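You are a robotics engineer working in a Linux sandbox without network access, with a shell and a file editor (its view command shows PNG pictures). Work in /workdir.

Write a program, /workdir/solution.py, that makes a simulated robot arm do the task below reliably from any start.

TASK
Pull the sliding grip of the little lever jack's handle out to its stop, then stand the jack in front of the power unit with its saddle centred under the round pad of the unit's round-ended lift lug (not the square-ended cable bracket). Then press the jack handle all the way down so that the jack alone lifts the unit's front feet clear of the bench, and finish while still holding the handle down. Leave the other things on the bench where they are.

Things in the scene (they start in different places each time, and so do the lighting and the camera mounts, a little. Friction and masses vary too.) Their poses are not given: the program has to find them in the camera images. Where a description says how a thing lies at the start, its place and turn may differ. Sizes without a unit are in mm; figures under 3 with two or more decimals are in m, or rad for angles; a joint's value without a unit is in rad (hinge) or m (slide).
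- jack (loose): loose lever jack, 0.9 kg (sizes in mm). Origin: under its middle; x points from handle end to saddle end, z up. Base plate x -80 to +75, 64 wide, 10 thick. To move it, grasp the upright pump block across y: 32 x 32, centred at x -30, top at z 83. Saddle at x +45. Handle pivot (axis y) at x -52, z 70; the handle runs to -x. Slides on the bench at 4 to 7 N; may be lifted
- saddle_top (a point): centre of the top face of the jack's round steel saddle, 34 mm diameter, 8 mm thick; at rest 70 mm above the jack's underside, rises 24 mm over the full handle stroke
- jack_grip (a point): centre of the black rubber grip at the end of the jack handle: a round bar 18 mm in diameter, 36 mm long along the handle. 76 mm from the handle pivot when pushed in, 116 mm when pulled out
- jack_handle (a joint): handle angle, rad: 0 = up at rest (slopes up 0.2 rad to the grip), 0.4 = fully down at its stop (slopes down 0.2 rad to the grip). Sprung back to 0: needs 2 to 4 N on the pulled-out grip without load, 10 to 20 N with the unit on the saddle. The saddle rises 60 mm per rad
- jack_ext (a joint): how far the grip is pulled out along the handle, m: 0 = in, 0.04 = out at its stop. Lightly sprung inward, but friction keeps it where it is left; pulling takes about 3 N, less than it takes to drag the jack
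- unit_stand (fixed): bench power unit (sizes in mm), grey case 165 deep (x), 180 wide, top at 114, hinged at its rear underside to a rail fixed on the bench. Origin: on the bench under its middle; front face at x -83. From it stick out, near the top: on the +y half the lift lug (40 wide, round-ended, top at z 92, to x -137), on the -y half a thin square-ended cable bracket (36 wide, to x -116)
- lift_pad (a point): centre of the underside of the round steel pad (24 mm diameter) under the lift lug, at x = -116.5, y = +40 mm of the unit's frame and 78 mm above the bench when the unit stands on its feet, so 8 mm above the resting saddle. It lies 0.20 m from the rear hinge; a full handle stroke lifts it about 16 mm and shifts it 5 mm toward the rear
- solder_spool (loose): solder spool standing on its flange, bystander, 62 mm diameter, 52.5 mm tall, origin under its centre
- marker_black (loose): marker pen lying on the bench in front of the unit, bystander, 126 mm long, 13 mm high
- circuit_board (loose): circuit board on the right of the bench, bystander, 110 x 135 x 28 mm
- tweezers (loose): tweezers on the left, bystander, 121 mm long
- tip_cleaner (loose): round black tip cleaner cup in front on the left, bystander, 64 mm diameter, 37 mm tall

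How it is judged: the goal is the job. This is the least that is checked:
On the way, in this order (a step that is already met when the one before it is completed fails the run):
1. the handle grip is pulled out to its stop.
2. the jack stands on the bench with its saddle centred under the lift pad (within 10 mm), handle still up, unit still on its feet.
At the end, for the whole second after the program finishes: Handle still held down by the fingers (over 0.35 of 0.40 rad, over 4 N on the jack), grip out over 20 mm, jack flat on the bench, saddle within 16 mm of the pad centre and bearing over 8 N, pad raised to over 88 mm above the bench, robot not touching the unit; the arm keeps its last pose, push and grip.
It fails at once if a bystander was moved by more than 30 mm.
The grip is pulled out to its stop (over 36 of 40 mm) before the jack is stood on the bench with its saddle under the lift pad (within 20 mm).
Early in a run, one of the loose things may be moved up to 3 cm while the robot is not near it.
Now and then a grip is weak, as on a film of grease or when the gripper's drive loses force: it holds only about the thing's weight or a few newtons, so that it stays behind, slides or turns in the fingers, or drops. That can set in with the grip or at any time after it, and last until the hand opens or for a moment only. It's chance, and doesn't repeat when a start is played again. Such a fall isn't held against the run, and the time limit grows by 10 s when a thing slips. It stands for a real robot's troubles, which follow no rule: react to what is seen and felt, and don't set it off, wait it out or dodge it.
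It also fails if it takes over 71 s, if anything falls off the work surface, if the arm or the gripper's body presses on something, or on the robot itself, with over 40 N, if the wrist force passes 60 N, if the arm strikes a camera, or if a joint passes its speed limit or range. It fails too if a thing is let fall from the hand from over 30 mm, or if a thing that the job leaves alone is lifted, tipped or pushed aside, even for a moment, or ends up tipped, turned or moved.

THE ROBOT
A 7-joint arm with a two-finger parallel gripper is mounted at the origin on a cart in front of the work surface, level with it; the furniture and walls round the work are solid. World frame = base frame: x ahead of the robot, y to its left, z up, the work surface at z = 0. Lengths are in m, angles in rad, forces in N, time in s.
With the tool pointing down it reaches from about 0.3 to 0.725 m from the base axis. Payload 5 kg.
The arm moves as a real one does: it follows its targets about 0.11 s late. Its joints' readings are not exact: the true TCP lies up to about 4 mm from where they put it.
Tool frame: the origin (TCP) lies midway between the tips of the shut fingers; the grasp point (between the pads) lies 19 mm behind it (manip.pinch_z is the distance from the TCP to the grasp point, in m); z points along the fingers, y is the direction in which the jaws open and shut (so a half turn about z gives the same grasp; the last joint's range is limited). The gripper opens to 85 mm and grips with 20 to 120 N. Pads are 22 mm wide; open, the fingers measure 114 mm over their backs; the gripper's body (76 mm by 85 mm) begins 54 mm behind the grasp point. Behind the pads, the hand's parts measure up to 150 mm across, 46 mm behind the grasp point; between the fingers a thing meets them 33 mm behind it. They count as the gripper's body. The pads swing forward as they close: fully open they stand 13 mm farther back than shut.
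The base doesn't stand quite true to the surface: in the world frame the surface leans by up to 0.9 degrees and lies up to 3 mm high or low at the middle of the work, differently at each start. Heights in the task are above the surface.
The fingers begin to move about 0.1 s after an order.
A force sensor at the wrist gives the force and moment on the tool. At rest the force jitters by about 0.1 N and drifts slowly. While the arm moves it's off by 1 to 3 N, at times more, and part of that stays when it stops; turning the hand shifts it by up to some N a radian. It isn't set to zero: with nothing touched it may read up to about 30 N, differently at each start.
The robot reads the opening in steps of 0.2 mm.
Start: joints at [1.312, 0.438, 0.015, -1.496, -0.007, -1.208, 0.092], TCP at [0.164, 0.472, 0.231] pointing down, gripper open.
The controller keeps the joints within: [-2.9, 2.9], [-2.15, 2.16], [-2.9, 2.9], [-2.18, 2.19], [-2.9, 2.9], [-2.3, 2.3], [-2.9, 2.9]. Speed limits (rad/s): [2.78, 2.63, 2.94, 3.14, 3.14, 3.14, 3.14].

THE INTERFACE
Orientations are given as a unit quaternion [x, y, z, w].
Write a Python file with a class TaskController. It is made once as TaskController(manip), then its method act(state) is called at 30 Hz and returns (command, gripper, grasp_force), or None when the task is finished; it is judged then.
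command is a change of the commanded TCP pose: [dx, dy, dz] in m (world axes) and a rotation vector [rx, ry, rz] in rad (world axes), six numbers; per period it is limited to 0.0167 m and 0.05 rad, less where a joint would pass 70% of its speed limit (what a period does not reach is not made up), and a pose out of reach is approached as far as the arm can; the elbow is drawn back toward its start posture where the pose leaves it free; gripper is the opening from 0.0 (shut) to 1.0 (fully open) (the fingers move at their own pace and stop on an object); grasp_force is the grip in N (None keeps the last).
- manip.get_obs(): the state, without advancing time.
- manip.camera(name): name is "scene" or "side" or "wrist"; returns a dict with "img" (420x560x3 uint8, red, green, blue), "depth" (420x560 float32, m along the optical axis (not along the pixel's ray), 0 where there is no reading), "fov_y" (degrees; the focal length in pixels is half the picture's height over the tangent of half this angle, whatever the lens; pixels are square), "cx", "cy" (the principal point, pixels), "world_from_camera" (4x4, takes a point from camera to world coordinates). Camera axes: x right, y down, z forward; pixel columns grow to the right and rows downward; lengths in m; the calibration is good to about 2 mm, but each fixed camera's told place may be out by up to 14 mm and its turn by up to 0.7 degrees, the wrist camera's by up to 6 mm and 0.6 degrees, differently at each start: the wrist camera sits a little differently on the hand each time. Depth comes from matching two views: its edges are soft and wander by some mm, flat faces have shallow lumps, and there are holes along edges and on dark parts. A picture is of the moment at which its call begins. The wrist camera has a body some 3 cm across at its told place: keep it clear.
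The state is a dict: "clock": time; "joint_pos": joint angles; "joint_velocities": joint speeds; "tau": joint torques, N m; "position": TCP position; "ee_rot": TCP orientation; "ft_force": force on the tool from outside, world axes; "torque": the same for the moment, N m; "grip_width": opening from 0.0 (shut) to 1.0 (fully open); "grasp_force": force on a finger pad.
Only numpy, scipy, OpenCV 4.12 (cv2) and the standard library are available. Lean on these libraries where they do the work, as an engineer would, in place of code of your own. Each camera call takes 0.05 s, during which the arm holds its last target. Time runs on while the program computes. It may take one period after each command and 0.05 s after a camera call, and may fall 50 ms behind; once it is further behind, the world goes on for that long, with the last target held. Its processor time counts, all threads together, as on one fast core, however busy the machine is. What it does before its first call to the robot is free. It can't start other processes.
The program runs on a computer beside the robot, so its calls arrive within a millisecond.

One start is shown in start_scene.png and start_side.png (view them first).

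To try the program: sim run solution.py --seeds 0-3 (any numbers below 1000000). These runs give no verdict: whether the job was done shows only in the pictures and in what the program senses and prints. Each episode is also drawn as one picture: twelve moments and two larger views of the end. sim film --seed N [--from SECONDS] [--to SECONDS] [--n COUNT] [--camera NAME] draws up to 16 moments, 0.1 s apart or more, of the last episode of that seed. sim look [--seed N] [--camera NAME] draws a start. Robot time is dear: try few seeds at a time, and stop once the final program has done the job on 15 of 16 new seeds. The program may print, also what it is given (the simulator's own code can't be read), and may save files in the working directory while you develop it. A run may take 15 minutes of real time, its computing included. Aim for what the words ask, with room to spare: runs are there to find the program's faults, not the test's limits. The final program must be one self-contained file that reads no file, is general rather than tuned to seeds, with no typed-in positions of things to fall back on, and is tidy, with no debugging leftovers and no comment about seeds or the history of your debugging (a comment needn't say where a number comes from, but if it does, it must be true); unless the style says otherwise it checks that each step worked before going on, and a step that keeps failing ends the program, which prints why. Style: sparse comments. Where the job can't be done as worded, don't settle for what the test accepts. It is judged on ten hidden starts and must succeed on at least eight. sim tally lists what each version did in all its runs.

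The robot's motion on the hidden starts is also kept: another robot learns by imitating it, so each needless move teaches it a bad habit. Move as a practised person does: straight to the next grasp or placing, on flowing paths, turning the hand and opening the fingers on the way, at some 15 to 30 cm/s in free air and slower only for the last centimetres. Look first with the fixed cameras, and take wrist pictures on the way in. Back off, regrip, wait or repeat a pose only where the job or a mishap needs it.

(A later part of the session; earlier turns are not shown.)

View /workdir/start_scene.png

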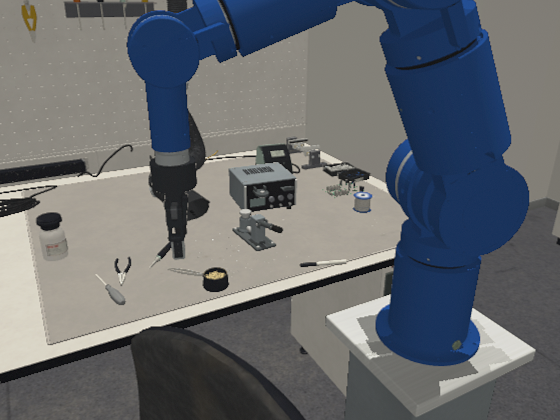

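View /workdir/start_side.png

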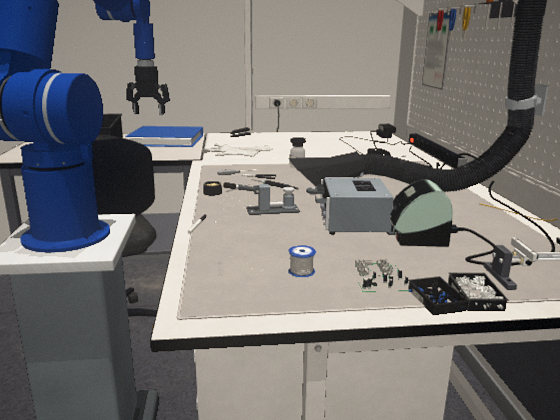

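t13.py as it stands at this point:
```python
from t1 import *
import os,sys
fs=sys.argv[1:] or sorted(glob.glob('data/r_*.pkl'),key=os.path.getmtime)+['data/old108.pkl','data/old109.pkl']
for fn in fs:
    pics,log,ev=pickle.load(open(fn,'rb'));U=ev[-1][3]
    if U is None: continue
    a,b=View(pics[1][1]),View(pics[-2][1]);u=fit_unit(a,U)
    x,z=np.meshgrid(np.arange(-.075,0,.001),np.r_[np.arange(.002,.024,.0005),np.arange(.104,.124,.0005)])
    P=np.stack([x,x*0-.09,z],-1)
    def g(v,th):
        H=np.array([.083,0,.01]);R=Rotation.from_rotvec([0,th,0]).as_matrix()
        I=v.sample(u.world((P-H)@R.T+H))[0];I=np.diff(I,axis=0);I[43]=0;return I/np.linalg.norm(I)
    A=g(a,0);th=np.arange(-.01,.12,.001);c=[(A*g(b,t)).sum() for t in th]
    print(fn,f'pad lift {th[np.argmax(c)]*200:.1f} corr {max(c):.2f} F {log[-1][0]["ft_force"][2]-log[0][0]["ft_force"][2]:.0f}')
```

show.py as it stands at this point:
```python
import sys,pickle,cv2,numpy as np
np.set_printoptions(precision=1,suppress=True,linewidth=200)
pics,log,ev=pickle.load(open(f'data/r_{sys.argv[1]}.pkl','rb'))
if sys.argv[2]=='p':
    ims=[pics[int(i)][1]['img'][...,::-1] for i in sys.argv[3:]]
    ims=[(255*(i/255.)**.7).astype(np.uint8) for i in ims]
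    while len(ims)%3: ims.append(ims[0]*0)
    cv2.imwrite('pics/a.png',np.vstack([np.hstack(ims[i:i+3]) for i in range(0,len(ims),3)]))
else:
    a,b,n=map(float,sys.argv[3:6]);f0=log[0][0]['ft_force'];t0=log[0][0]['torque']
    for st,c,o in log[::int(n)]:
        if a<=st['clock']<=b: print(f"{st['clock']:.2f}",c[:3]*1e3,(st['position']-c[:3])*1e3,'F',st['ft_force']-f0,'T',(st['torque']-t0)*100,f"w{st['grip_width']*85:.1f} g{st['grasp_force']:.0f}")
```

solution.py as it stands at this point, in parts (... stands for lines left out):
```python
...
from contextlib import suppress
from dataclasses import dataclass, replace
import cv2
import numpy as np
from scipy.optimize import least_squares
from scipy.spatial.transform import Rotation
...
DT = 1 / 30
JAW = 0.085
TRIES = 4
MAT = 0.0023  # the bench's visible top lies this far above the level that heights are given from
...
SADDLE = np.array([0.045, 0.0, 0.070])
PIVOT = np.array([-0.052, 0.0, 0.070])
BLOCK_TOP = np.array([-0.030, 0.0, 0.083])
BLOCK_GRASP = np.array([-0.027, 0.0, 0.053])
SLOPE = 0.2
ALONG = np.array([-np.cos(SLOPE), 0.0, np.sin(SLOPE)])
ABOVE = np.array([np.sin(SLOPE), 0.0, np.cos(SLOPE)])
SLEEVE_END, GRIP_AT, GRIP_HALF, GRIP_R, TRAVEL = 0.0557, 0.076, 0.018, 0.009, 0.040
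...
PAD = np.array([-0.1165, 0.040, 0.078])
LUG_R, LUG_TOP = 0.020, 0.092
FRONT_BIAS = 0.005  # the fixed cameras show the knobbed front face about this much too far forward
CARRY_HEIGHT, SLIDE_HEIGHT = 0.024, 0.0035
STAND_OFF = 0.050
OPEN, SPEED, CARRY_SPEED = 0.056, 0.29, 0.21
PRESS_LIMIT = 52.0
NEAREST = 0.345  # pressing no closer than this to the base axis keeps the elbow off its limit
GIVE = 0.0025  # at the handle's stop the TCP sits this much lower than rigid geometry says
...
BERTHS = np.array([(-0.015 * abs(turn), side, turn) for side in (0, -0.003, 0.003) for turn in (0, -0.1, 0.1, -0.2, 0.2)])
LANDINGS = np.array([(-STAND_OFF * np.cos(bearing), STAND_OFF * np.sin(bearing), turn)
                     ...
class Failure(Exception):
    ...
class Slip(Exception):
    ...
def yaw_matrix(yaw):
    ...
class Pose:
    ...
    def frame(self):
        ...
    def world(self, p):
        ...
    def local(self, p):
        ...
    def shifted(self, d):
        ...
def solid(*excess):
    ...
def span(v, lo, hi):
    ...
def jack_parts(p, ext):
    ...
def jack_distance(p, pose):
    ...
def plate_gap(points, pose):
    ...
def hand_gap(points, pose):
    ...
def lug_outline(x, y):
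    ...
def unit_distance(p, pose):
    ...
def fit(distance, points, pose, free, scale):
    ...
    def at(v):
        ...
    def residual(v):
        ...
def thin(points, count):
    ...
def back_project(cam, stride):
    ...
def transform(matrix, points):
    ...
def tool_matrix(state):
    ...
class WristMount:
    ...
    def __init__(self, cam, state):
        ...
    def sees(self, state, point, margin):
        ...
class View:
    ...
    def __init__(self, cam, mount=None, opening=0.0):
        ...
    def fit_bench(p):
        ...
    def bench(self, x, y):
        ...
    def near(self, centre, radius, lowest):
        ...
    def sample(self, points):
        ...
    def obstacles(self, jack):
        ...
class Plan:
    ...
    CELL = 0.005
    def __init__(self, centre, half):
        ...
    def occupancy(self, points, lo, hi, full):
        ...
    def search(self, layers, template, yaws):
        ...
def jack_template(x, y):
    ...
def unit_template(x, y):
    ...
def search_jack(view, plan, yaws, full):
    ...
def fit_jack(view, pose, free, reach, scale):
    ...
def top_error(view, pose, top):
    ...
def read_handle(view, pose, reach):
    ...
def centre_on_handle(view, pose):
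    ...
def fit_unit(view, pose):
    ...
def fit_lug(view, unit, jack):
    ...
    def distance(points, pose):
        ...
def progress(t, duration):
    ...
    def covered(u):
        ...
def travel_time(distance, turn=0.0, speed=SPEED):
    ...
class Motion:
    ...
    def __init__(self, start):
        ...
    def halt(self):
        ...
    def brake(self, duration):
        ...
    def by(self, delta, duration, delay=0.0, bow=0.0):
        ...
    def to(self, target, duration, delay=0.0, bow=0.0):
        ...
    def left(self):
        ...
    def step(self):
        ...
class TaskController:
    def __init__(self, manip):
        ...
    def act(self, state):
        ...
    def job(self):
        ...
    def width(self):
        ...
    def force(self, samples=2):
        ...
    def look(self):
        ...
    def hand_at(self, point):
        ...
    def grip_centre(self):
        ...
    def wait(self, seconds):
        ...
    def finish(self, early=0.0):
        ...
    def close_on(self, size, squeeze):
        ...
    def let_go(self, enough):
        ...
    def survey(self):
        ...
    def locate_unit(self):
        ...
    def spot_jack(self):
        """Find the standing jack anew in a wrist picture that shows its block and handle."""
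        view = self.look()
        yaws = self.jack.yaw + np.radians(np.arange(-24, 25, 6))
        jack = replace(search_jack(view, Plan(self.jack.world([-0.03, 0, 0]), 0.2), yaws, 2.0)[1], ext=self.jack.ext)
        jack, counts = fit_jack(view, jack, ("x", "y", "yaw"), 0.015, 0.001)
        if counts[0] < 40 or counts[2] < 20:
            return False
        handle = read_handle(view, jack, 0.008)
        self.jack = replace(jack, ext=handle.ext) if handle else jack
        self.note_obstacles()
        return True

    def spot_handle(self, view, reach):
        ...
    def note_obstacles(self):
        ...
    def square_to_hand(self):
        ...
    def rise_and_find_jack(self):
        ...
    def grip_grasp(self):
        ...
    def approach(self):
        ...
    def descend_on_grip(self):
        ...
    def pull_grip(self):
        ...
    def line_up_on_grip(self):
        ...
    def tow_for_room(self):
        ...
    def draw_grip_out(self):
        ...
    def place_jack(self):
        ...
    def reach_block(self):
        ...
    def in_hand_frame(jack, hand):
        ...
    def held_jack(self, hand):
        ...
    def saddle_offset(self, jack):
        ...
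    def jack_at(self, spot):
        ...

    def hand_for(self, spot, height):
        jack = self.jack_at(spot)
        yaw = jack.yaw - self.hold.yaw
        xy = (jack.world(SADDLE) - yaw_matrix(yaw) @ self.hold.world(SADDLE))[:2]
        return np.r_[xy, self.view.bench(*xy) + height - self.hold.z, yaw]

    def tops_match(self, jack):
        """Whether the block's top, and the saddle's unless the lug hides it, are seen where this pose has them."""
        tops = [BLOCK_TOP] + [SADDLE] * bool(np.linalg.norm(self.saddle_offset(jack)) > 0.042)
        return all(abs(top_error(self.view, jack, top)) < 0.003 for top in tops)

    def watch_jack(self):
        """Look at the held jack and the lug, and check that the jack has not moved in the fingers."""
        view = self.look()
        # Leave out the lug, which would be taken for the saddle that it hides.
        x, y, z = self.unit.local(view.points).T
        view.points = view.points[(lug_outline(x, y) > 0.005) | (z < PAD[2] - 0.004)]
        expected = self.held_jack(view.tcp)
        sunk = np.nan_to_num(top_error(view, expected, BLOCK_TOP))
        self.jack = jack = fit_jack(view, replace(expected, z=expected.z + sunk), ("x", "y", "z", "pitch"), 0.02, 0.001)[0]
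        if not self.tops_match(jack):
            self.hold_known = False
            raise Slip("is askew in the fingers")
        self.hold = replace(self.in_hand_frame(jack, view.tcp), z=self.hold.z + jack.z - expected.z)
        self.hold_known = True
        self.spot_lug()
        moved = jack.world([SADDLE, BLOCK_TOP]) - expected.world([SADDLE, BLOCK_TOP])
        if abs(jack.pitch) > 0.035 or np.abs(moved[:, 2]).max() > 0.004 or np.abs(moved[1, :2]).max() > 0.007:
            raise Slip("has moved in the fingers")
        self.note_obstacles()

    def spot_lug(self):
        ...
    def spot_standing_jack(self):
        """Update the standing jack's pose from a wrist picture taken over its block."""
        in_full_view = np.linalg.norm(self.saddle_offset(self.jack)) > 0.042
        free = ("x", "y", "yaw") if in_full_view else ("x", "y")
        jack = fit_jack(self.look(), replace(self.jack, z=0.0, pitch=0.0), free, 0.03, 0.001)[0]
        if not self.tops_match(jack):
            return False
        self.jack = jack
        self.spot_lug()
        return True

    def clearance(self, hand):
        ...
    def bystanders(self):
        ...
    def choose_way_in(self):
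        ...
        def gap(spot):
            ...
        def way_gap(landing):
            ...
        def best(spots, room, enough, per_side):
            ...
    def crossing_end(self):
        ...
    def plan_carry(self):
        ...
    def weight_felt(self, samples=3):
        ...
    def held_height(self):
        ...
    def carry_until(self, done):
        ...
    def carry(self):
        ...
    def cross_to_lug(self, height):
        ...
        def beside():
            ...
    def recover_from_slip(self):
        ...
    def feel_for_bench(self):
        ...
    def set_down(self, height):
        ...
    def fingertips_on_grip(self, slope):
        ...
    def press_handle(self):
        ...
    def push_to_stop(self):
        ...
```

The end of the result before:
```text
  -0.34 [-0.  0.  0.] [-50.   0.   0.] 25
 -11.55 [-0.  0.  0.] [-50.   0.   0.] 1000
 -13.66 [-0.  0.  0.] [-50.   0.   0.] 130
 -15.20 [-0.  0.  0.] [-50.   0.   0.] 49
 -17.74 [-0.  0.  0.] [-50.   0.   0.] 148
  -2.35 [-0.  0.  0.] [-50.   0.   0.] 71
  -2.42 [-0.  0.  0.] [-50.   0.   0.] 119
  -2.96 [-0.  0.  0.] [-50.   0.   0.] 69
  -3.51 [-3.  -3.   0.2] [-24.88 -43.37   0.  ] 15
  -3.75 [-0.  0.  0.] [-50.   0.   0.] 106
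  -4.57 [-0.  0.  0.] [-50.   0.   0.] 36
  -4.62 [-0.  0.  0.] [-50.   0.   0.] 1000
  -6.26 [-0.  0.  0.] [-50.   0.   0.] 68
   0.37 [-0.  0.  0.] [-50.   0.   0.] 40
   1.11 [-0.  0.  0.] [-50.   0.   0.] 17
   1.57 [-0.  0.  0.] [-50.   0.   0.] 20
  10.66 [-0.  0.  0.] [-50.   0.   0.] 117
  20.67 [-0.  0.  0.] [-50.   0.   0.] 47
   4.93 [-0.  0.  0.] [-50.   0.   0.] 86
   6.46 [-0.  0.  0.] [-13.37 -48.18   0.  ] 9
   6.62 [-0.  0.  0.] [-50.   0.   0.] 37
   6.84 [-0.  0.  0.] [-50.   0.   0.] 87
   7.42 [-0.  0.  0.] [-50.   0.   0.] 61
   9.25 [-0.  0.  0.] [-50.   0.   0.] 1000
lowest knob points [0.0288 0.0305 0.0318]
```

```bash
cd /workdir && sim run dev.py --seeds 402,12 | grep -v -e drawn -e survey -e spot_jack | cut -c1-130; sim tally | tail -1; python3 t13.py data/r_6.46.pkl data/r_-3.51.pkl; python3 show.py 6.46 l 10 19 4; python3 - <<'E'
import pickle,numpy as np
pics,log,ev=pickle.load(open('/workdir/data/r_6.46.pkl','rb'));print(min(l[0]['joint_pos'][3] for l in log),min(np.hypot(*l[0]['position'][:2]) for l in log))
E
```

```text
seed 402: ran (17.27 s, 0.28 s of it while the program computed)
  peaks (forces smoothed over 0.04 s; joint_speed as a share of its limit): {'wrist_N': 26.21, 'joint_speed': 0.3}
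  printed:
    4.66 #5 spot_handle True J(560.1 -310.7 -0.8 z0.0 p0.0 e4.7)
    6.24 #6 spot_handle True J(557.0 -312.2 -0.8 z0.0 p0.0 e41.2)
    7.42 #9 spot_standin True J(557.1 -311.2 -0.9 z0.0 p0.0 e41.2) pad[534.5  -6.7] off[ 119.5 -288.9] False
    8.24 #10 watch_jack None J(559.7 -308.6 -0.6 z22.3 p0.1 e41.2) pad[534.5  -6.7] off[ 121.7 -285.6] False
    9.32 #11 watch_jack None J(413.4 -195.4 -4.0 z26.0 p0.7 e41.2) pad[534.5  -6.7] off[ -41.  -202.1] False
    9.94 #12 watch_jack None J(416.8 -77.2 -8.0 z25.1 p0.6 e41.2) pad[532.5  -4.6] off[-55.7 -89.9] True
    10.06 #13 watch_jack None J(419.9 -58.8 -8.2 z25.3 p0.6 e41.2) pad[533.  -4.] off[-56.2 -72.2] True
    11.31 #14 watch_jack None J(466.9 -38.5 -10.4 z3.4 p0.4 e41.2) pad[534.4  -2.7] off[-14.8 -47.3] True
    11.69 #15 watch_jack None J(481.8 -12.7 -10.0 z3.8 p0.2 e41.2) pad[534.6  -2.3] off[ -5.  -19.4] True
    12.64 #16 spot_standin True J(489.7 7.7 -9.9 z0.0 p0.0 e41.2) pad[534.8  -2.2] off[-1.1  2.1] True
    13.62 #17 spot_handle True J(489.5 7.4 -9.8 z0.0 p0.0 e40.2) pad[534.8  -2.2] off[-1.2  1.8] True
    Holding the grip 1 mm from its stop with 26 N (load 16 N), saddle 2 mm off centre.
    log 6.46 end 15.88 
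seed 12: ran (16.99 s, 0.26 s of it while the program computed)
  peaks (forces smoothed over 0.04 s; joint_speed as a share of its limit): {'wrist_N': 25.1, 'joint_speed': 0.29}
  printed:
    4.34 #5 spot_handle True J(602.3 -161.5 -17.8 z0.0 p0.0 e10.7)
    5.86 #6 spot_handle True J(600.7 -159.6 -17.7 z0.0 p0.0 e40.7)
    7.04 #9 spot_standin True J(600.2 -161.2 -17.8 z0.0 p0.0 e40.7) pad[560.9 169.3] off[ 139.7 -325.2] False
    7.86 #10 watch_jack None J(600.3 -158.3 -17.7 z20.7 p0.3 e40.7) pad[560.9 169.3] off[ 139.7 -322.3] False
    8.94 #11 watch_jack None J(450.9 -45.0 -15.0 z25.7 p0.8 e40.7) pad[560.9 169.3] off[ -26.  -234.1] False
    9.69 #12 watch_jack None J(446.3 103.5 -11.4 z28.9 p-0.0 e40.7) pad[556.6 168.7] off[-52.6 -84.3] True
    9.78 #13 watch_jack None J(448.5 117.8 -10.8 z28.5 p0.0 e40.7) pad[556.7 169.1] off[-52.8 -69.8] True
    10.96 #14 watch_jack None J(480.2 139.5 -9.2 z3.0 p0.4 e40.7) pad[558. 170.] off[-25.9 -42.9] True
    11.34 #15 watch_jack None J(496.9 154.5 -3.6 z4.2 p0.0 e40.7) pad[558.5 170.5] off[-13.2 -21.5] True
    12.26 #16 spot_standin True J(508.6 167.1 1.7 z0.0 p0.0 e40.7) pad[558.8 170.6] off[-4.8 -3. ] True
    13.24 #17 spot_handle True J(508.0 167.0 1.8 z0.0 p0.0 e40.2) pad[558.8 170.6] off[-5.3 -3.1] True
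    Holding the grip 1 mm from its stop with 23 N (load 16 N), saddle 6 mm off centre.
    log -3.51 end 15.59 
2 run
The program as it stands hasn't run.
data/r_6.46.pkl pad lift 16.8 corr 0.65 F 26
data/r_-3.51.pkl pad lift 15.8 corr 0.67 F 23
10.18 [397.  -37.3  77.3] [-3.2 -8.5  2.2] F [-0.2  0.9 -9.8] T [13.5 37.   0.5] w30.8 g76
10.31 [406.7 -32.4  77.4] [-11.3  -5.9   2.3] F [-2.   0.7 -9.1] T [ 6.2 51.5 -1.5] w30.8 g76
10.44 [422.2 -34.1  77.4] [-14.2   0.8   2.4] F [ 0.1  2.1 -8.7] T [22.4 25.7  0.4] w30.8 g76
10.57 [435.1 -36.1  76.5] [-11.5   1.8   3. ] F [ 0.5  1.1 -9.2] T [ 5.6 20.4 -0.9] w30.8 g76
10.71 [439.1 -36.7  71.1] [-2.5  0.4  6.3] F [ 0.9  0.5 -8.3] T [ 1.2 11.1 -1.4] w30.8 g76
10.84 [439.2 -36.7  63.2] [-0.7  0.5  8.5] F [-0.3  0.8 -9.5] T [ 6.1 39.9 -0.4] w30.8 g76
10.97 [439.4 -36.3  58.3] [ 2.  -0.1  7. ] F [ 1.5  0.5 -8.7] T [ 1.8 -0.9 -0.6] w30.8 g76
11.11 [440.6 -33.7  57.6] [-1.2 -2.1  1.6] F [ -0.6   0.7 -10. ] T [ 5.8 31.7 -1.1] w30.8 g76
11.24 [443.4 -27.9  57.6] [-4.1 -7.3  0.2] F [-0.1 -0.1 -8.7] T [-4.  24.8 -1.5] w30.8 g76
11.43 [447.6 -19.   57.5] [-5.6 -9.1 -0.1] F [-0.4  0.4 -9. ] T [ 6.1 30.7 -0.3] w30.8 g76
11.56 [453.   -8.5  57.3] [ -3.8 -11.2   0.7] F [ 1.6  0.1 -8.7] T [-2.1  2.7 -1.4] w30.8 g76
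11.69 [457.8   0.7  57.1] [-3.7 -8.9  0.7] F [-0.3  1.3 -9.7] T [ 7.8 24.3 -0.5] w30.8 g76
11.88 [460.8   6.8  57. ] [-2.4 -4.2  0. ] F [ 0.   0.9 -9. ] T [ 6.7 29.  -0.3] w30.8 g76
12.01 [462.2   9.5  57. ] [-1.3 -2.8  0.5] F [ 0.2  0.2 -8.9] T [ 6.6 22.3 -0.8] w30.8 g76
12.14 [462.4  10.   56.4] [0.2 0.  1.1] F [ 0.4  0.8 -8.9] T [10.9 21.8  0.3] w30.8 g76
12.28 [462.4  10.   54.7] [0.2 0.7 2.3] F [ 0.1  0.3 -8.7] T [ 4.9 25.  -0.8] w30.8 g76
12.41 [462.4  10.   53.5] [-0.3  1.1  2.4] F [ 0.2  0.5 -9. ] T [ 4.9 23.9 -0.5] w30.8 g76
12.54 [462.4  10.   53.3] [-0.8  1.6  1.3] F [-5.6  0.9 -1.6] T [-19.2  95.2 -20.2] w30.8 g77
12.72 [462.4  10.   53.6] [1.5 2.  0.8] F [-0.1  0.6 -0.2] T [ 6.  11.7 -0.2] w51.3 g0
12.86 [460.   10.5  61.7] [ 3.9  0.8 -7.5] F [ 0.3  0.7 -0.1] T [ 4.8 10.3 -0.9] w56.0 g0
12.99 [447.6  12.8  82.5] [ 12.3  -2.  -25.2] F [ 0.9  0.6 -1.7] T [ 4.7  7.9 -0.3] w56.0 g0
13.12 [422.5  17.6 105.2] [ 25.3  -3.1 -28.7] F [ 0.7  0.6 -0.1] T [ 5.7  6.4 -0.9] w56.0 g0
13.26 [389.6  23.7 116.6] [ 36.2  -5.2 -15.1] F [0.3 0.6 0.6] T [ 4.   8.1 -0.7] w56.0 g0
13.39 [358.7  29.6 117.8] [32.8 -6.4 -1.9] F [-0.2 -0.3  0.9] T [ 5.1 18.1 -1. ] w56.0 g0
13.53 [338.2  33.4 117.8] [20.7 -4.1  0.2] F [-0.4  1.   0.6] T [ 5.2 15.9 -0.4] w37.9 g0
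13.71 [330.2  34.9 117.8] [ 3.2 -0.1  0.1] F [-1.   0.6  0.3] T [ 7.3 18.3 -0.9] w10.5 g0
13.84 [329.4  35.1 117.4] [1.9 0.2 0.7] F [0.3 0.6 0.2] T [ 5.2 11.5 -0.6] w0.0 g0
13.97 [329.4  35.1 115. ] [ 0.7 -0.1  2.6] F [0.2 0.5 0.1] T [ 5.4 12.6 -1. ] w0.0 g0
14.11 [329.3  35.1 109.4] [1.9 0.6 7.4] F [0.1 0.8 0.1] T [ 5.4 11.2 -0.5] w0.0 g0
14.24 [328.4  35.3 101.1] [ 3.2  0.8 11.2] F [-0.   0.7  0.6] T [ 5.5 11.7 -1.6] w0.0 g0
14.38 [326.8  35.5  91.7] [ 2.5  0.4 10.7] F [-0.2  0.5  1.3] T [ 5.6  9.2 -0.5] w0.0 g0
14.51 [325.9  35.7  82.3] [1.  0.2 9.6] F [0.5 1.8 2.2] T [23.7  5.1 -1.5] w0.0 g1
14.64 [325.8  35.7  72.9] [0.  0.3 9.6] F [-0.8  2.7 13.7] T [42.1 37.5 -0.3] w0.0 g7
14.78 [325.8  35.7  64.8] [0.1 0.3 8.6] F [-2.1  1.9 16.1] T [35.6 45.2  0.7] w-0.0 g8
14.91 [325.8  35.7  59.5] [0.1 0.2 5.7] F [-0.1  2.  16.1] T [35.7 10.2  0.2] w-0.0 g8
15.04 [325.8  35.7  56.9] [0.2 0.  2.7] F [ 0.1  2.  15.7] T [36.6 -4.1  0.4] w-0.0 g8
15.18 [325.8  35.7  55.9] [0. 0. 1.] F [ 0.   2.2 15.6] T [37.3  3.9  0.1] w-0.0 g8
15.31 [325.8  35.7  55. ] [0.2 0.1 1. ] F [-0.7  1.8 15.9] T [27.8 15.5 -0.2] w-0.0 g8
15.44 [325.8  35.7  54.1] [0.2 0.1 1.2] F [-1.4  1.7 19.8] T [26.8 23.2 -0.8] w-0.0 g10
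15.57 [325.8  35.7  54.4] [0.1 0.  0.2] F [-2.7  2.7 25.8] T [45.1 43.9  0.4] w-0.0 g13
15.71 [325.8  35.7  54.5] [ 0.  -0.1  0.1] F [-2.8  3.5 26.2] T [58.6 45.5  0.8] w-0.0 g13
15.84 [325.8  35.7  54.6] [ 0.  -0.1 -0. ] F [-2.7  3.4 26. ] T [59.3 46.9  0.3] w-0.0 g13
-2.1609603828675343 0.32778151692041524
```

```bash
cd /workdir && awk 'length>128{print FNR": "length}' solution.py; sim run solution.py --seeds 500-507 | grep -v -e printed -e drawn; sim tally | tail -1
```

```text
seed 500: ran (15.83 s, 0.28 s of it while the program computed)
  peaks (forces smoothed over 0.04 s; joint_speed as a share of its limit): {'wrist_N': 22.88, 'joint_speed': 0.3}
    Holding the grip 1 mm from its stop with 22 N (load 14 N), saddle 1 mm off centre.
seed 501: ran (16.8 s, 0.28 s of it while the program computed)
  peaks (forces smoothed over 0.04 s; joint_speed as a share of its limit): {'wrist_N': 30.13, 'joint_speed': 0.28}
    Holding the grip 1 mm from its stop with 29 N (load 26 N), saddle 1 mm off centre.
seed 502: ran (16.62 s, 0.28 s of it while the program computed)
  peaks (forces smoothed over 0.04 s; joint_speed as a share of its limit): {'wrist_N': 30.34, 'joint_speed': 0.29}
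    Holding the grip 1 mm from its stop with 30 N (load 20 N), saddle 4 mm off centre.
seed 503: ran (20.2 s, 0.28 s of it while the program computed)
  peaks (forces smoothed over 0.04 s; joint_speed as a share of its limit): {'wrist_N': 11.71, 'joint_speed': 0.2}
    Giving up: the jack could not be stood under the lift pad.
seed 504: ran (16.94 s, 0.28 s of it while the program computed)
  peaks (forces smoothed over 0.04 s; joint_speed as a share of its limit): {'wrist_N': 25.34, 'joint_speed': 0.28}
    Holding the grip 0 mm from its stop with 25 N (load 16 N), saddle 1 mm off centre.
seed 505: ran (16.17 s, 0.26 s of it while the program computed)
  peaks (forces smoothed over 0.04 s; joint_speed as a share of its limit): {'wrist_N': 24.52, 'joint_speed': 0.3}
    Holding the grip 1 mm from its stop with 24 N (load 16 N), saddle 2 mm off centre.
seed 506: ran (16.52 s, 0.27 s of it while the program computed)
  peaks (forces smoothed over 0.04 s; joint_speed as a share of its limit): {'wrist_N': 23.7, 'joint_speed': 0.3}
    Holding the grip 0 mm from its stop with 23 N (load 15 N), saddle 2 mm off centre.
seed 507: ran (16.47 s, 0.28 s of it while the program computed)
  peaks (forces smoothed over 0.04 s; joint_speed as a share of its limit): {'wrist_N': 35.23, 'joint_speed': 0.3}
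    Holding the grip 2 mm from its stop with 32 N (load 31 N), saddle 2 mm off centre.
8 run
version 18, solution.py as it stands: 8 runs, on seeds 500-507; peak wrist force 35 N, highest fall 0 mm, largest shift of a thing to be left alone 0 mm
```

```bash
cd /workdir && cp pics/film_*_503.png pics/c.png; sim run dev.py --seeds 503 | grep -v drawn | cut -c1-130
```

View /workdir/pics/c.png

```text
seed 503: ran (20.29 s, 0.28 s of it while the program computed)
  peaks (forces smoothed over 0.04 s; joint_speed as a share of its limit): {'wrist_N': 11.73, 'joint_speed': 0.2}
  printed:
    0.00 #2 survey None J(616.7 256.4 -19.7 z0.0 p0.0 e0.0)
    2.99 #3 spot_jack True J(618.9 269.5 -19.5 z0.0 p0.0 e5.7)
    3.71 #4 spot_jack True J(636.0 289.8 -19.3 z0.0 p0.0 e4.2)
    4.62 #5 spot_handle True J(634.5 290.3 -19.3 z0.0 p0.0 e3.7)
    6.78 #6 spot_handle True J(588.7 306.2 -19.5 z0.0 p0.0 e40.7)
    7.96 #9 spot_standin False J(588.7 306.2 -19.5 z0.0 p0.0 e40.7) pad[644.5  12.1] off[-17.5 278.9] False
    9.14 #10 spot_jack True J(588.5 307.4 -19.4 z0.0 p0.0 e39.2) pad[644.5  12.1] off[-17.6 280.1] False
    10.39 #11 spot_standin False J(588.5 307.4 -19.4 z0.0 p0.0 e39.2) pad[644.5  12.1] off[-17.6 280.1] False
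    11.57 #12 spot_jack True J(588.6 307.2 -19.2 z0.0 p0.0 e39.2) pad[644.5  12.1] off[-17.5 280.1] False
    12.82 #13 spot_standin False J(588.6 307.2 -19.2 z0.0 p0.0 e39.2) pad[644.5  12.1] off[-17.5 280.1] False
    14.01 #14 spot_jack True J(588.8 307.3 -19.1 z0.0 p0.0 e39.2) pad[644.5  12.1] off[-17.3 280.2] False
    15.26 #15 spot_standin False J(588.8 307.3 -19.1 z0.0 p0.0 e39.2) pad[644.5  12.1] off[-17.3 280.2] False
    16.44 #16 spot_jack True J(588.8 307.3 -19.1 z0.0 p0.0 e39.2) pad[644.5  12.1] off[-17.2 280.3] False
    17.69 #17 spot_standin False J(588.8 307.3 -19.1 z0.0 p0.0 e39.2) pad[644.5  12.1] off[-17.2 280.3] False
    18.84 #18 spot_jack True J(588.8 307.2 -19.3 z0.0 p0.0 e39.2) pad[644.5  12.1] off[-17.3 280. ] False
    Giving up: the jack could not be stood under the lift pad.
    log 0.84 end 18.84 
1 run
```

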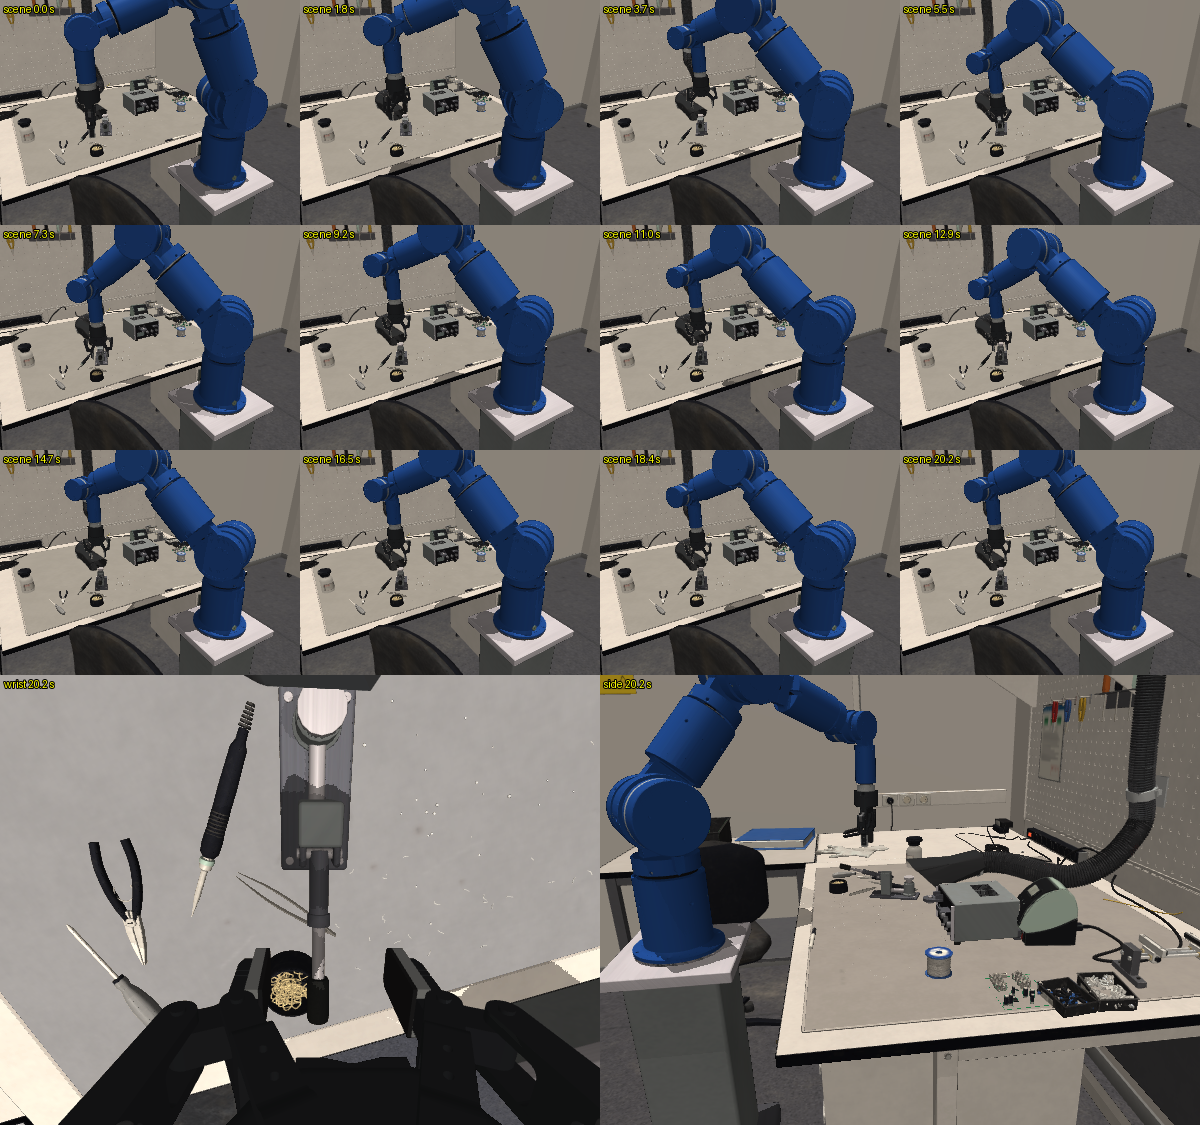

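```bash
cd /workdir && python3 - <<'E'
s=open('solution.py').read()
def rep(a,b):
    global s
    assert s.count(a)==1,a; s=s.replace(a,b)
rep('''    def tops_match(self, jack):
        """Whether the block's top, and the saddle's unless the lug hides it, are seen where this pose has them."""
        tops = [BLOCK_TOP] + [SADDLE] * bool(np.linalg.norm(self.saddle_offset(jack)) > 0.042)
''','''    def saddle_in_view(self, jack):
        top = jack.world(SADDLE)
        return np.linalg.norm(self.saddle_offset(jack)) > 0.042 and len(self.view.near(top, 0.025, top[2] + 0.03)) < 20

    def tops_match(self, jack):
        """Whether the block's top, and the saddle's unless something hides it, are seen where this pose has them."""
        tops = [BLOCK_TOP, SADDLE] if self.saddle_in_view(jack) else [BLOCK_TOP]
''')
rep('''        in_full_view = np.linalg.norm(self.saddle_offset(self.jack)) > 0.042
        free = ("x", "y", "yaw") if in_full_view else ("x", "y")
        jack = fit_jack(self.look(), replace''','''        view = self.look()
        free = ("x", "y", "yaw") if self.saddle_in_view(self.jack) else ("x", "y")
        jack = fit_jack(view, replace''')
open('solution.py','w').write(s)
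E
sim run dev.py --seeds 503 | grep -v drawn | cut -c1-130; python3 show.py 0.84 p 4 9 10
```

View /workdir/pics/a.png

```text
seed 503: ran (17.67 s, 0.24 s of it while the program computed)
  peaks (forces smoothed over 0.04 s; joint_speed as a share of its limit): {'wrist_N': 21.84, 'joint_speed': 0.3}
  printed:
    0.00 #2 survey None J(616.7 256.4 -19.7 z0.0 p0.0 e0.0)
    2.96 #3 spot_jack True J(619.1 269.5 -19.4 z0.0 p0.0 e5.7)
    3.67 #4 spot_jack True J(635.9 290.1 -19.3 z0.0 p0.0 e4.2)
    4.59 #5 spot_handle True J(634.9 290.5 -19.3 z0.0 p0.0 e4.2)
    6.78 #6 spot_handle True J(584.8 307.9 -19.4 z0.0 p0.0 e41.2)
    7.96 #9 spot_standin True J(584.6 307.2 -19.1 z0.0 p0.0 e41.2) pad[646.4  11.9] off[-23.3 280.3] False
    8.78 #10 watch_jack None J(582.1 311.0 -19.2 z20.4 p0.1 e41.2) pad[646.4  11.9] off[-25.7 284. ] False
    9.86 #11 watch_jack None J(560.1 149.3 -8.5 z22.8 p0.4 e41.2) pad[646.4  11.9] off[-43.2 130.1] False
    10.14 #12 watch_jack None J(554.3 103.5 -5.4 z22.2 p0.3 e41.2) pad[644.5  14.5] off[-46.3  84.1] True
    10.46 #13 watch_jack None J(547.1 50.6 -2.2 z22.5 p0.4 e41.2) pad[643.9  11.2] off[-52.   36.8] True
    11.34 #14 watch_jack None J(555.1 12.7 -0.8 z3.0 p-0.1 e41.2) pad[644.    9.5] off[-44.1   1.9] True
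    11.72 #15 watch_jack None J(580.4 9.4 -1.0 z4.2 p-0.3 e41.2) pad[644.8   9.1] off[-19.7  -0.8] True
    12.64 #16 spot_standin True J(598.2 10.0 -0.8 z0.0 p0.0 e41.2) pad[645.4   8.9] off[-2.2  0.4] True
    13.62 #17 spot_handle True J(596.6 9.7 -0.8 z0.0 p0.0 e41.2) pad[645.4   8.9] off[-3.8  0.1] True
    Holding the grip 1 mm from its stop with 19 N (load 14 N), saddle 4 mm off centre.
    log 0.84 end 16.27 
1 run
```

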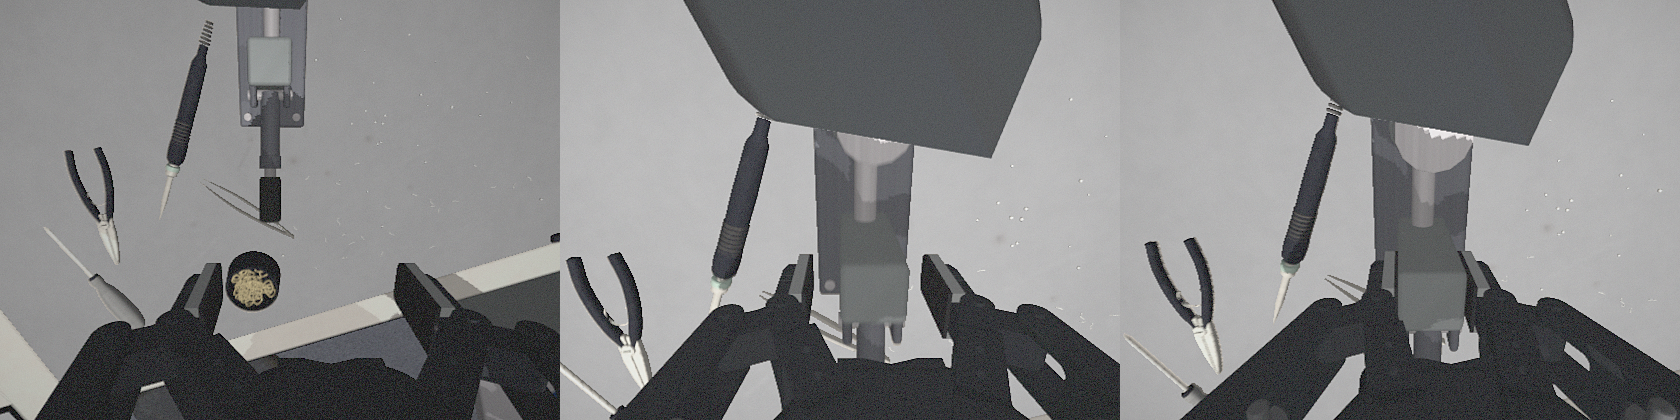

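```bash
cd /workdir && sim run solution.py --seeds 508-515 | grep -v -e printed -e drawn; sim tally | tail -1
```

```text
seed 508: ran (16.05 s, 0.27 s of it while the program computed)
  peaks (forces smoothed over 0.04 s; joint_speed as a share of its limit): {'wrist_N': 22.34, 'joint_speed': 0.29}
    Holding the grip 0 mm from its stop with 21 N (load 14 N), saddle 3 mm off centre.
seed 509: ran (16.07 s, 0.28 s of it while the program computed)
  peaks (forces smoothed over 0.04 s; joint_speed as a share of its limit): {'wrist_N': 21.93, 'joint_speed': 0.29}
    Holding the grip 0 mm from its stop with 21 N (load 14 N), saddle 2 mm off centre.
seed 510: ran (17.07 s, 0.28 s of it while the program computed)
  peaks (forces smoothed over 0.04 s; joint_speed as a share of its limit): {'wrist_N': 21.63, 'joint_speed': 0.3}
    Holding the grip 0 mm from its stop with 21 N (load 13 N), saddle 2 mm off centre.
seed 511: ran (17.13 s, 0.28 s of it while the program computed)
  peaks (forces smoothed over 0.04 s; joint_speed as a share of its limit): {'wrist_N': 25.34, 'joint_speed': 0.3}
    Holding the grip 0 mm from its stop with 25 N (load 16 N), saddle 3 mm off centre.
seed 512: ran (16.83 s, 0.28 s of it while the program computed)
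  peaks (forces smoothed over 0.04 s; joint_speed as a share of its limit): {'wrist_N': 22.95, 'joint_speed': 0.29}
    Holding the grip 1 mm from its stop with 22 N (load 15 N), saddle 1 mm off centre.
seed 513: ran (17.04 s, 0.28 s of it while the program computed)
  peaks (forces smoothed over 0.04 s; joint_speed as a share of its limit): {'wrist_N': 23.43, 'joint_speed': 0.29}
    Holding the grip 0 mm from its stop with 22 N (load 15 N), saddle 3 mm off centre.
seed 514: ran (16.63 s, 0.28 s of it while the program computed)
  peaks (forces smoothed over 0.04 s; joint_speed as a share of its limit): {'wrist_N': 22.43, 'joint_speed': 0.3}
    Holding the grip 0 mm from its stop with 22 N (load 14 N), saddle 1 mm off centre.
seed 515: ran (19.75 s, 0.27 s of it while the program computed)
  peaks (forces smoothed over 0.04 s; joint_speed as a share of its limit): {'wrist_N': 22.58, 'joint_speed': 0.28}
    The jack has moved in the fingers; taking it again.
    Holding the grip 0 mm from its stop with 22 N (load 14 N), saddle 3 mm off centre.
8 run
version 19, solution.py as it stands: 8 runs, on seeds 508-515; peak wrist force 25 N, highest fall 0 mm, largest shift of a thing to be left alone 0 mm
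```

```bash
cd /workdir && sim run solution.py --seeds 516-523 | grep -v -e printed -e drawn; sim tally | tail -1; python3 - <<'E'
import cv2,glob,numpy as np
T=[]
for s in range(508,524):
    im=cv2.imread(sorted(glob.glob(f'pics/film_*_{s}.png'))[-1])
    t=cv2.resize(im[790:1010,760:1110],(455,286),interpolation=cv2.INTER_CUBIC);t=(255*(t/255.)**.75).astype(np.uint8)
    cv2.putText(t,str(s),(5,25),0,.8,(0,0,255),2);T.append(t)
cv2.imwrite('pics/a.png',np.vstack([np.hstack(T[i:i+4]) for i in range(0,16,4)]))
E
grep -n -i -e seed -e 'open(' -e pickle -e '#' solution.py
```

View /workdir/pics/a.png

```text
seed 516: ran (17.82 s, 0.29 s of it while the program computed)
  peaks (forces smoothed over 0.04 s; joint_speed as a share of its limit): {'wrist_N': 25.16, 'joint_speed': 0.34}
    Holding the grip 0 mm from its stop with 25 N (load 15 N), saddle 4 mm off centre.
seed 517: ran (17.32 s, 0.28 s of it while the program computed)
  peaks (forces smoothed over 0.04 s; joint_speed as a share of its limit): {'wrist_N': 23.89, 'joint_speed': 0.3}
    Holding the grip 1 mm from its stop with 24 N (load 16 N), saddle 2 mm off centre.
seed 518: ran (16.14 s, 0.29 s of it while the program computed)
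  peaks (forces smoothed over 0.04 s; joint_speed as a share of its limit): {'wrist_N': 21.27, 'joint_speed': 0.27}
    Holding the grip 1 mm from its stop with 20 N (load 13 N), saddle 3 mm off centre.
seed 519: ran (17.15 s, 0.3 s of it while the program computed)
  peaks (forces smoothed over 0.04 s; joint_speed as a share of its limit): {'wrist_N': 22.96, 'joint_speed': 0.3}
    Holding the grip 0 mm from its stop with 22 N (load 15 N), saddle 1 mm off centre.
seed 520: ran (19.68 s, 0.27 s of it while the program computed)
  peaks (forces smoothed over 0.04 s; joint_speed as a share of its limit): {'wrist_N': 36.48, 'joint_speed': 0.3}
    The jack has moved in the fingers; taking it again.
    Holding the grip 0 mm from its stop with 20 N (load 14 N), saddle 3 mm off centre.
seed 521: ran (16.25 s, 0.27 s of it while the program computed)
  peaks (forces smoothed over 0.04 s; joint_speed as a share of its limit): {'wrist_N': 24.21, 'joint_speed': 0.3}
    Holding the grip 1 mm from its stop with 23 N (load 19 N), saddle 1 mm off centre.
seed 522: ran (16.49 s, 0.28 s of it while the program computed)
  peaks (forces smoothed over 0.04 s; joint_speed as a share of its limit): {'wrist_N': 26.64, 'joint_speed': 0.25}
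    Holding the grip 1 mm from its stop with 26 N (load 17 N), saddle 2 mm off centre.
seed 523: ran (17.05 s, 0.3 s of it while the program computed)
  peaks (forces smoothed over 0.04 s; joint_speed as a share of its limit): {'wrist_N': 28.58, 'joint_speed': 0.28}
    Holding the grip 0 mm from its stop with 28 N (load 18 N), saddle 2 mm off centre.
8 run
version 19, solution.py as it stands: 16 runs, on seeds 508-523; peak wrist force 36 N, highest fall 1 mm, largest shift of a thing to be left alone 0 mm
15:MAT = 0.0023  # the bench's visible top lies this far above the level that heights are given from
17:# Jack frame
27:# Unit frame
30:FRONT_BIAS = 0.005  # the fixed cameras show the knobbed front face about this much too far forward
36:NEAREST = 0.345  # pressing no closer than this to the base axis keeps the elbow off its limit
37:GIVE = 0.0025  # at the handle's stop the TCP sits this much lower than rigid geometry says
39:# Spots for the jack, as the saddle's offset from the pad and the jack's turn from the unit.
40:# It comes down at a landing and slides in to a berth. The first of each is used unless a bystander is in the way.
86:# ---- Shapes, as signed distances ----
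160:# ---- Pictures ----
344:    # A shadow on the rod also makes an edge, but what lies beyond it is not as dark as the grip.
406:# ---- Motion ----
510:    # -- Sensing and small actions --
556:    # -- Finding things --
629:    # -- Pulling the grip out --
640:        # The path bows outward where a straight one would pass too near the arm's base.
642:        # The jack may still be shifted in the first seconds, so a near one is approached gently, fingers wide.
669:                # The jack has been moved: get over it before the fingers come down beside the grip.
748:    # -- Moving the jack --
756:            # Squeezing swings the pads down onto the stiff bench, so grip lightly at first and ease the hand up.
829:        # Leave out the lug, which would be taken for the saddle that it hides.
986:        # Line up before closing in, so that the raised saddle passes the lug.
998:        # The arm runs behind its target, so send it back to where it is before it drags the jack over.
1030:    # -- Pressing --
1089:        # Settle a few newtons onto the stop: much more would tip the jack.
```

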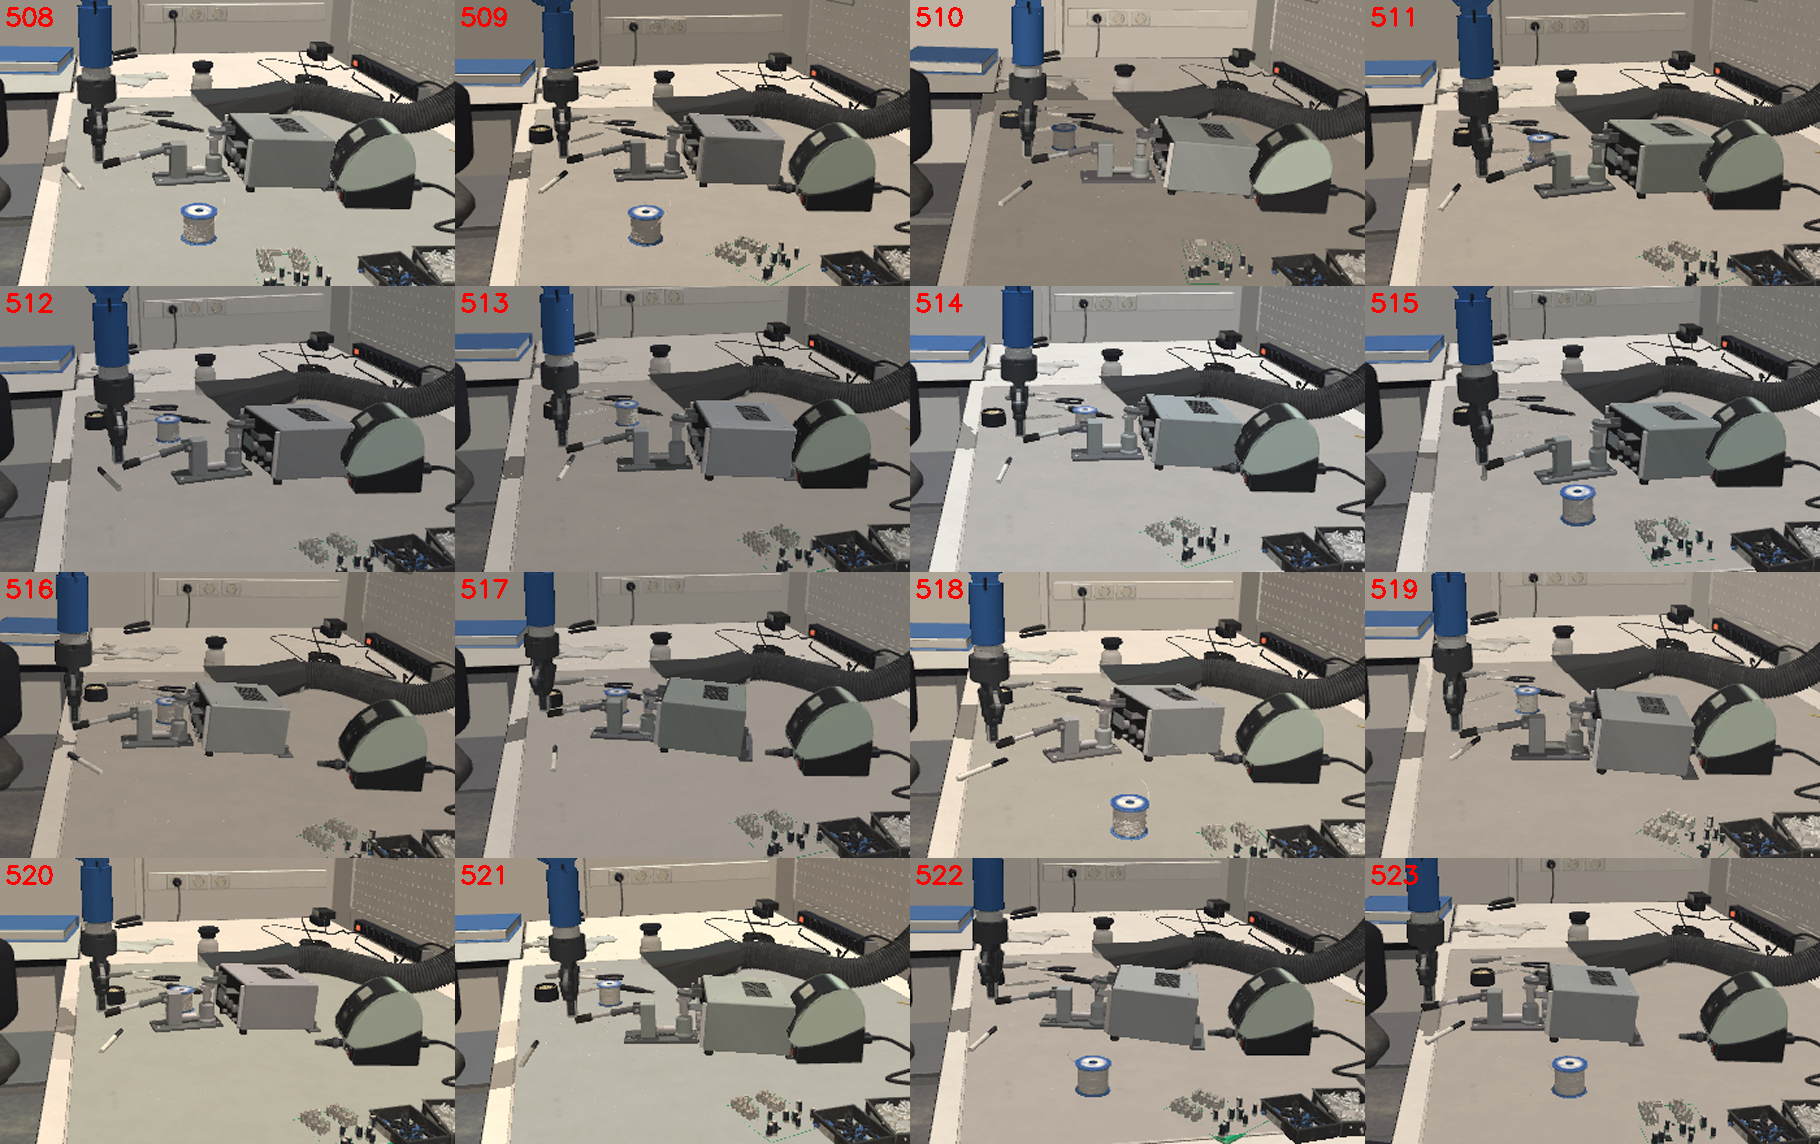

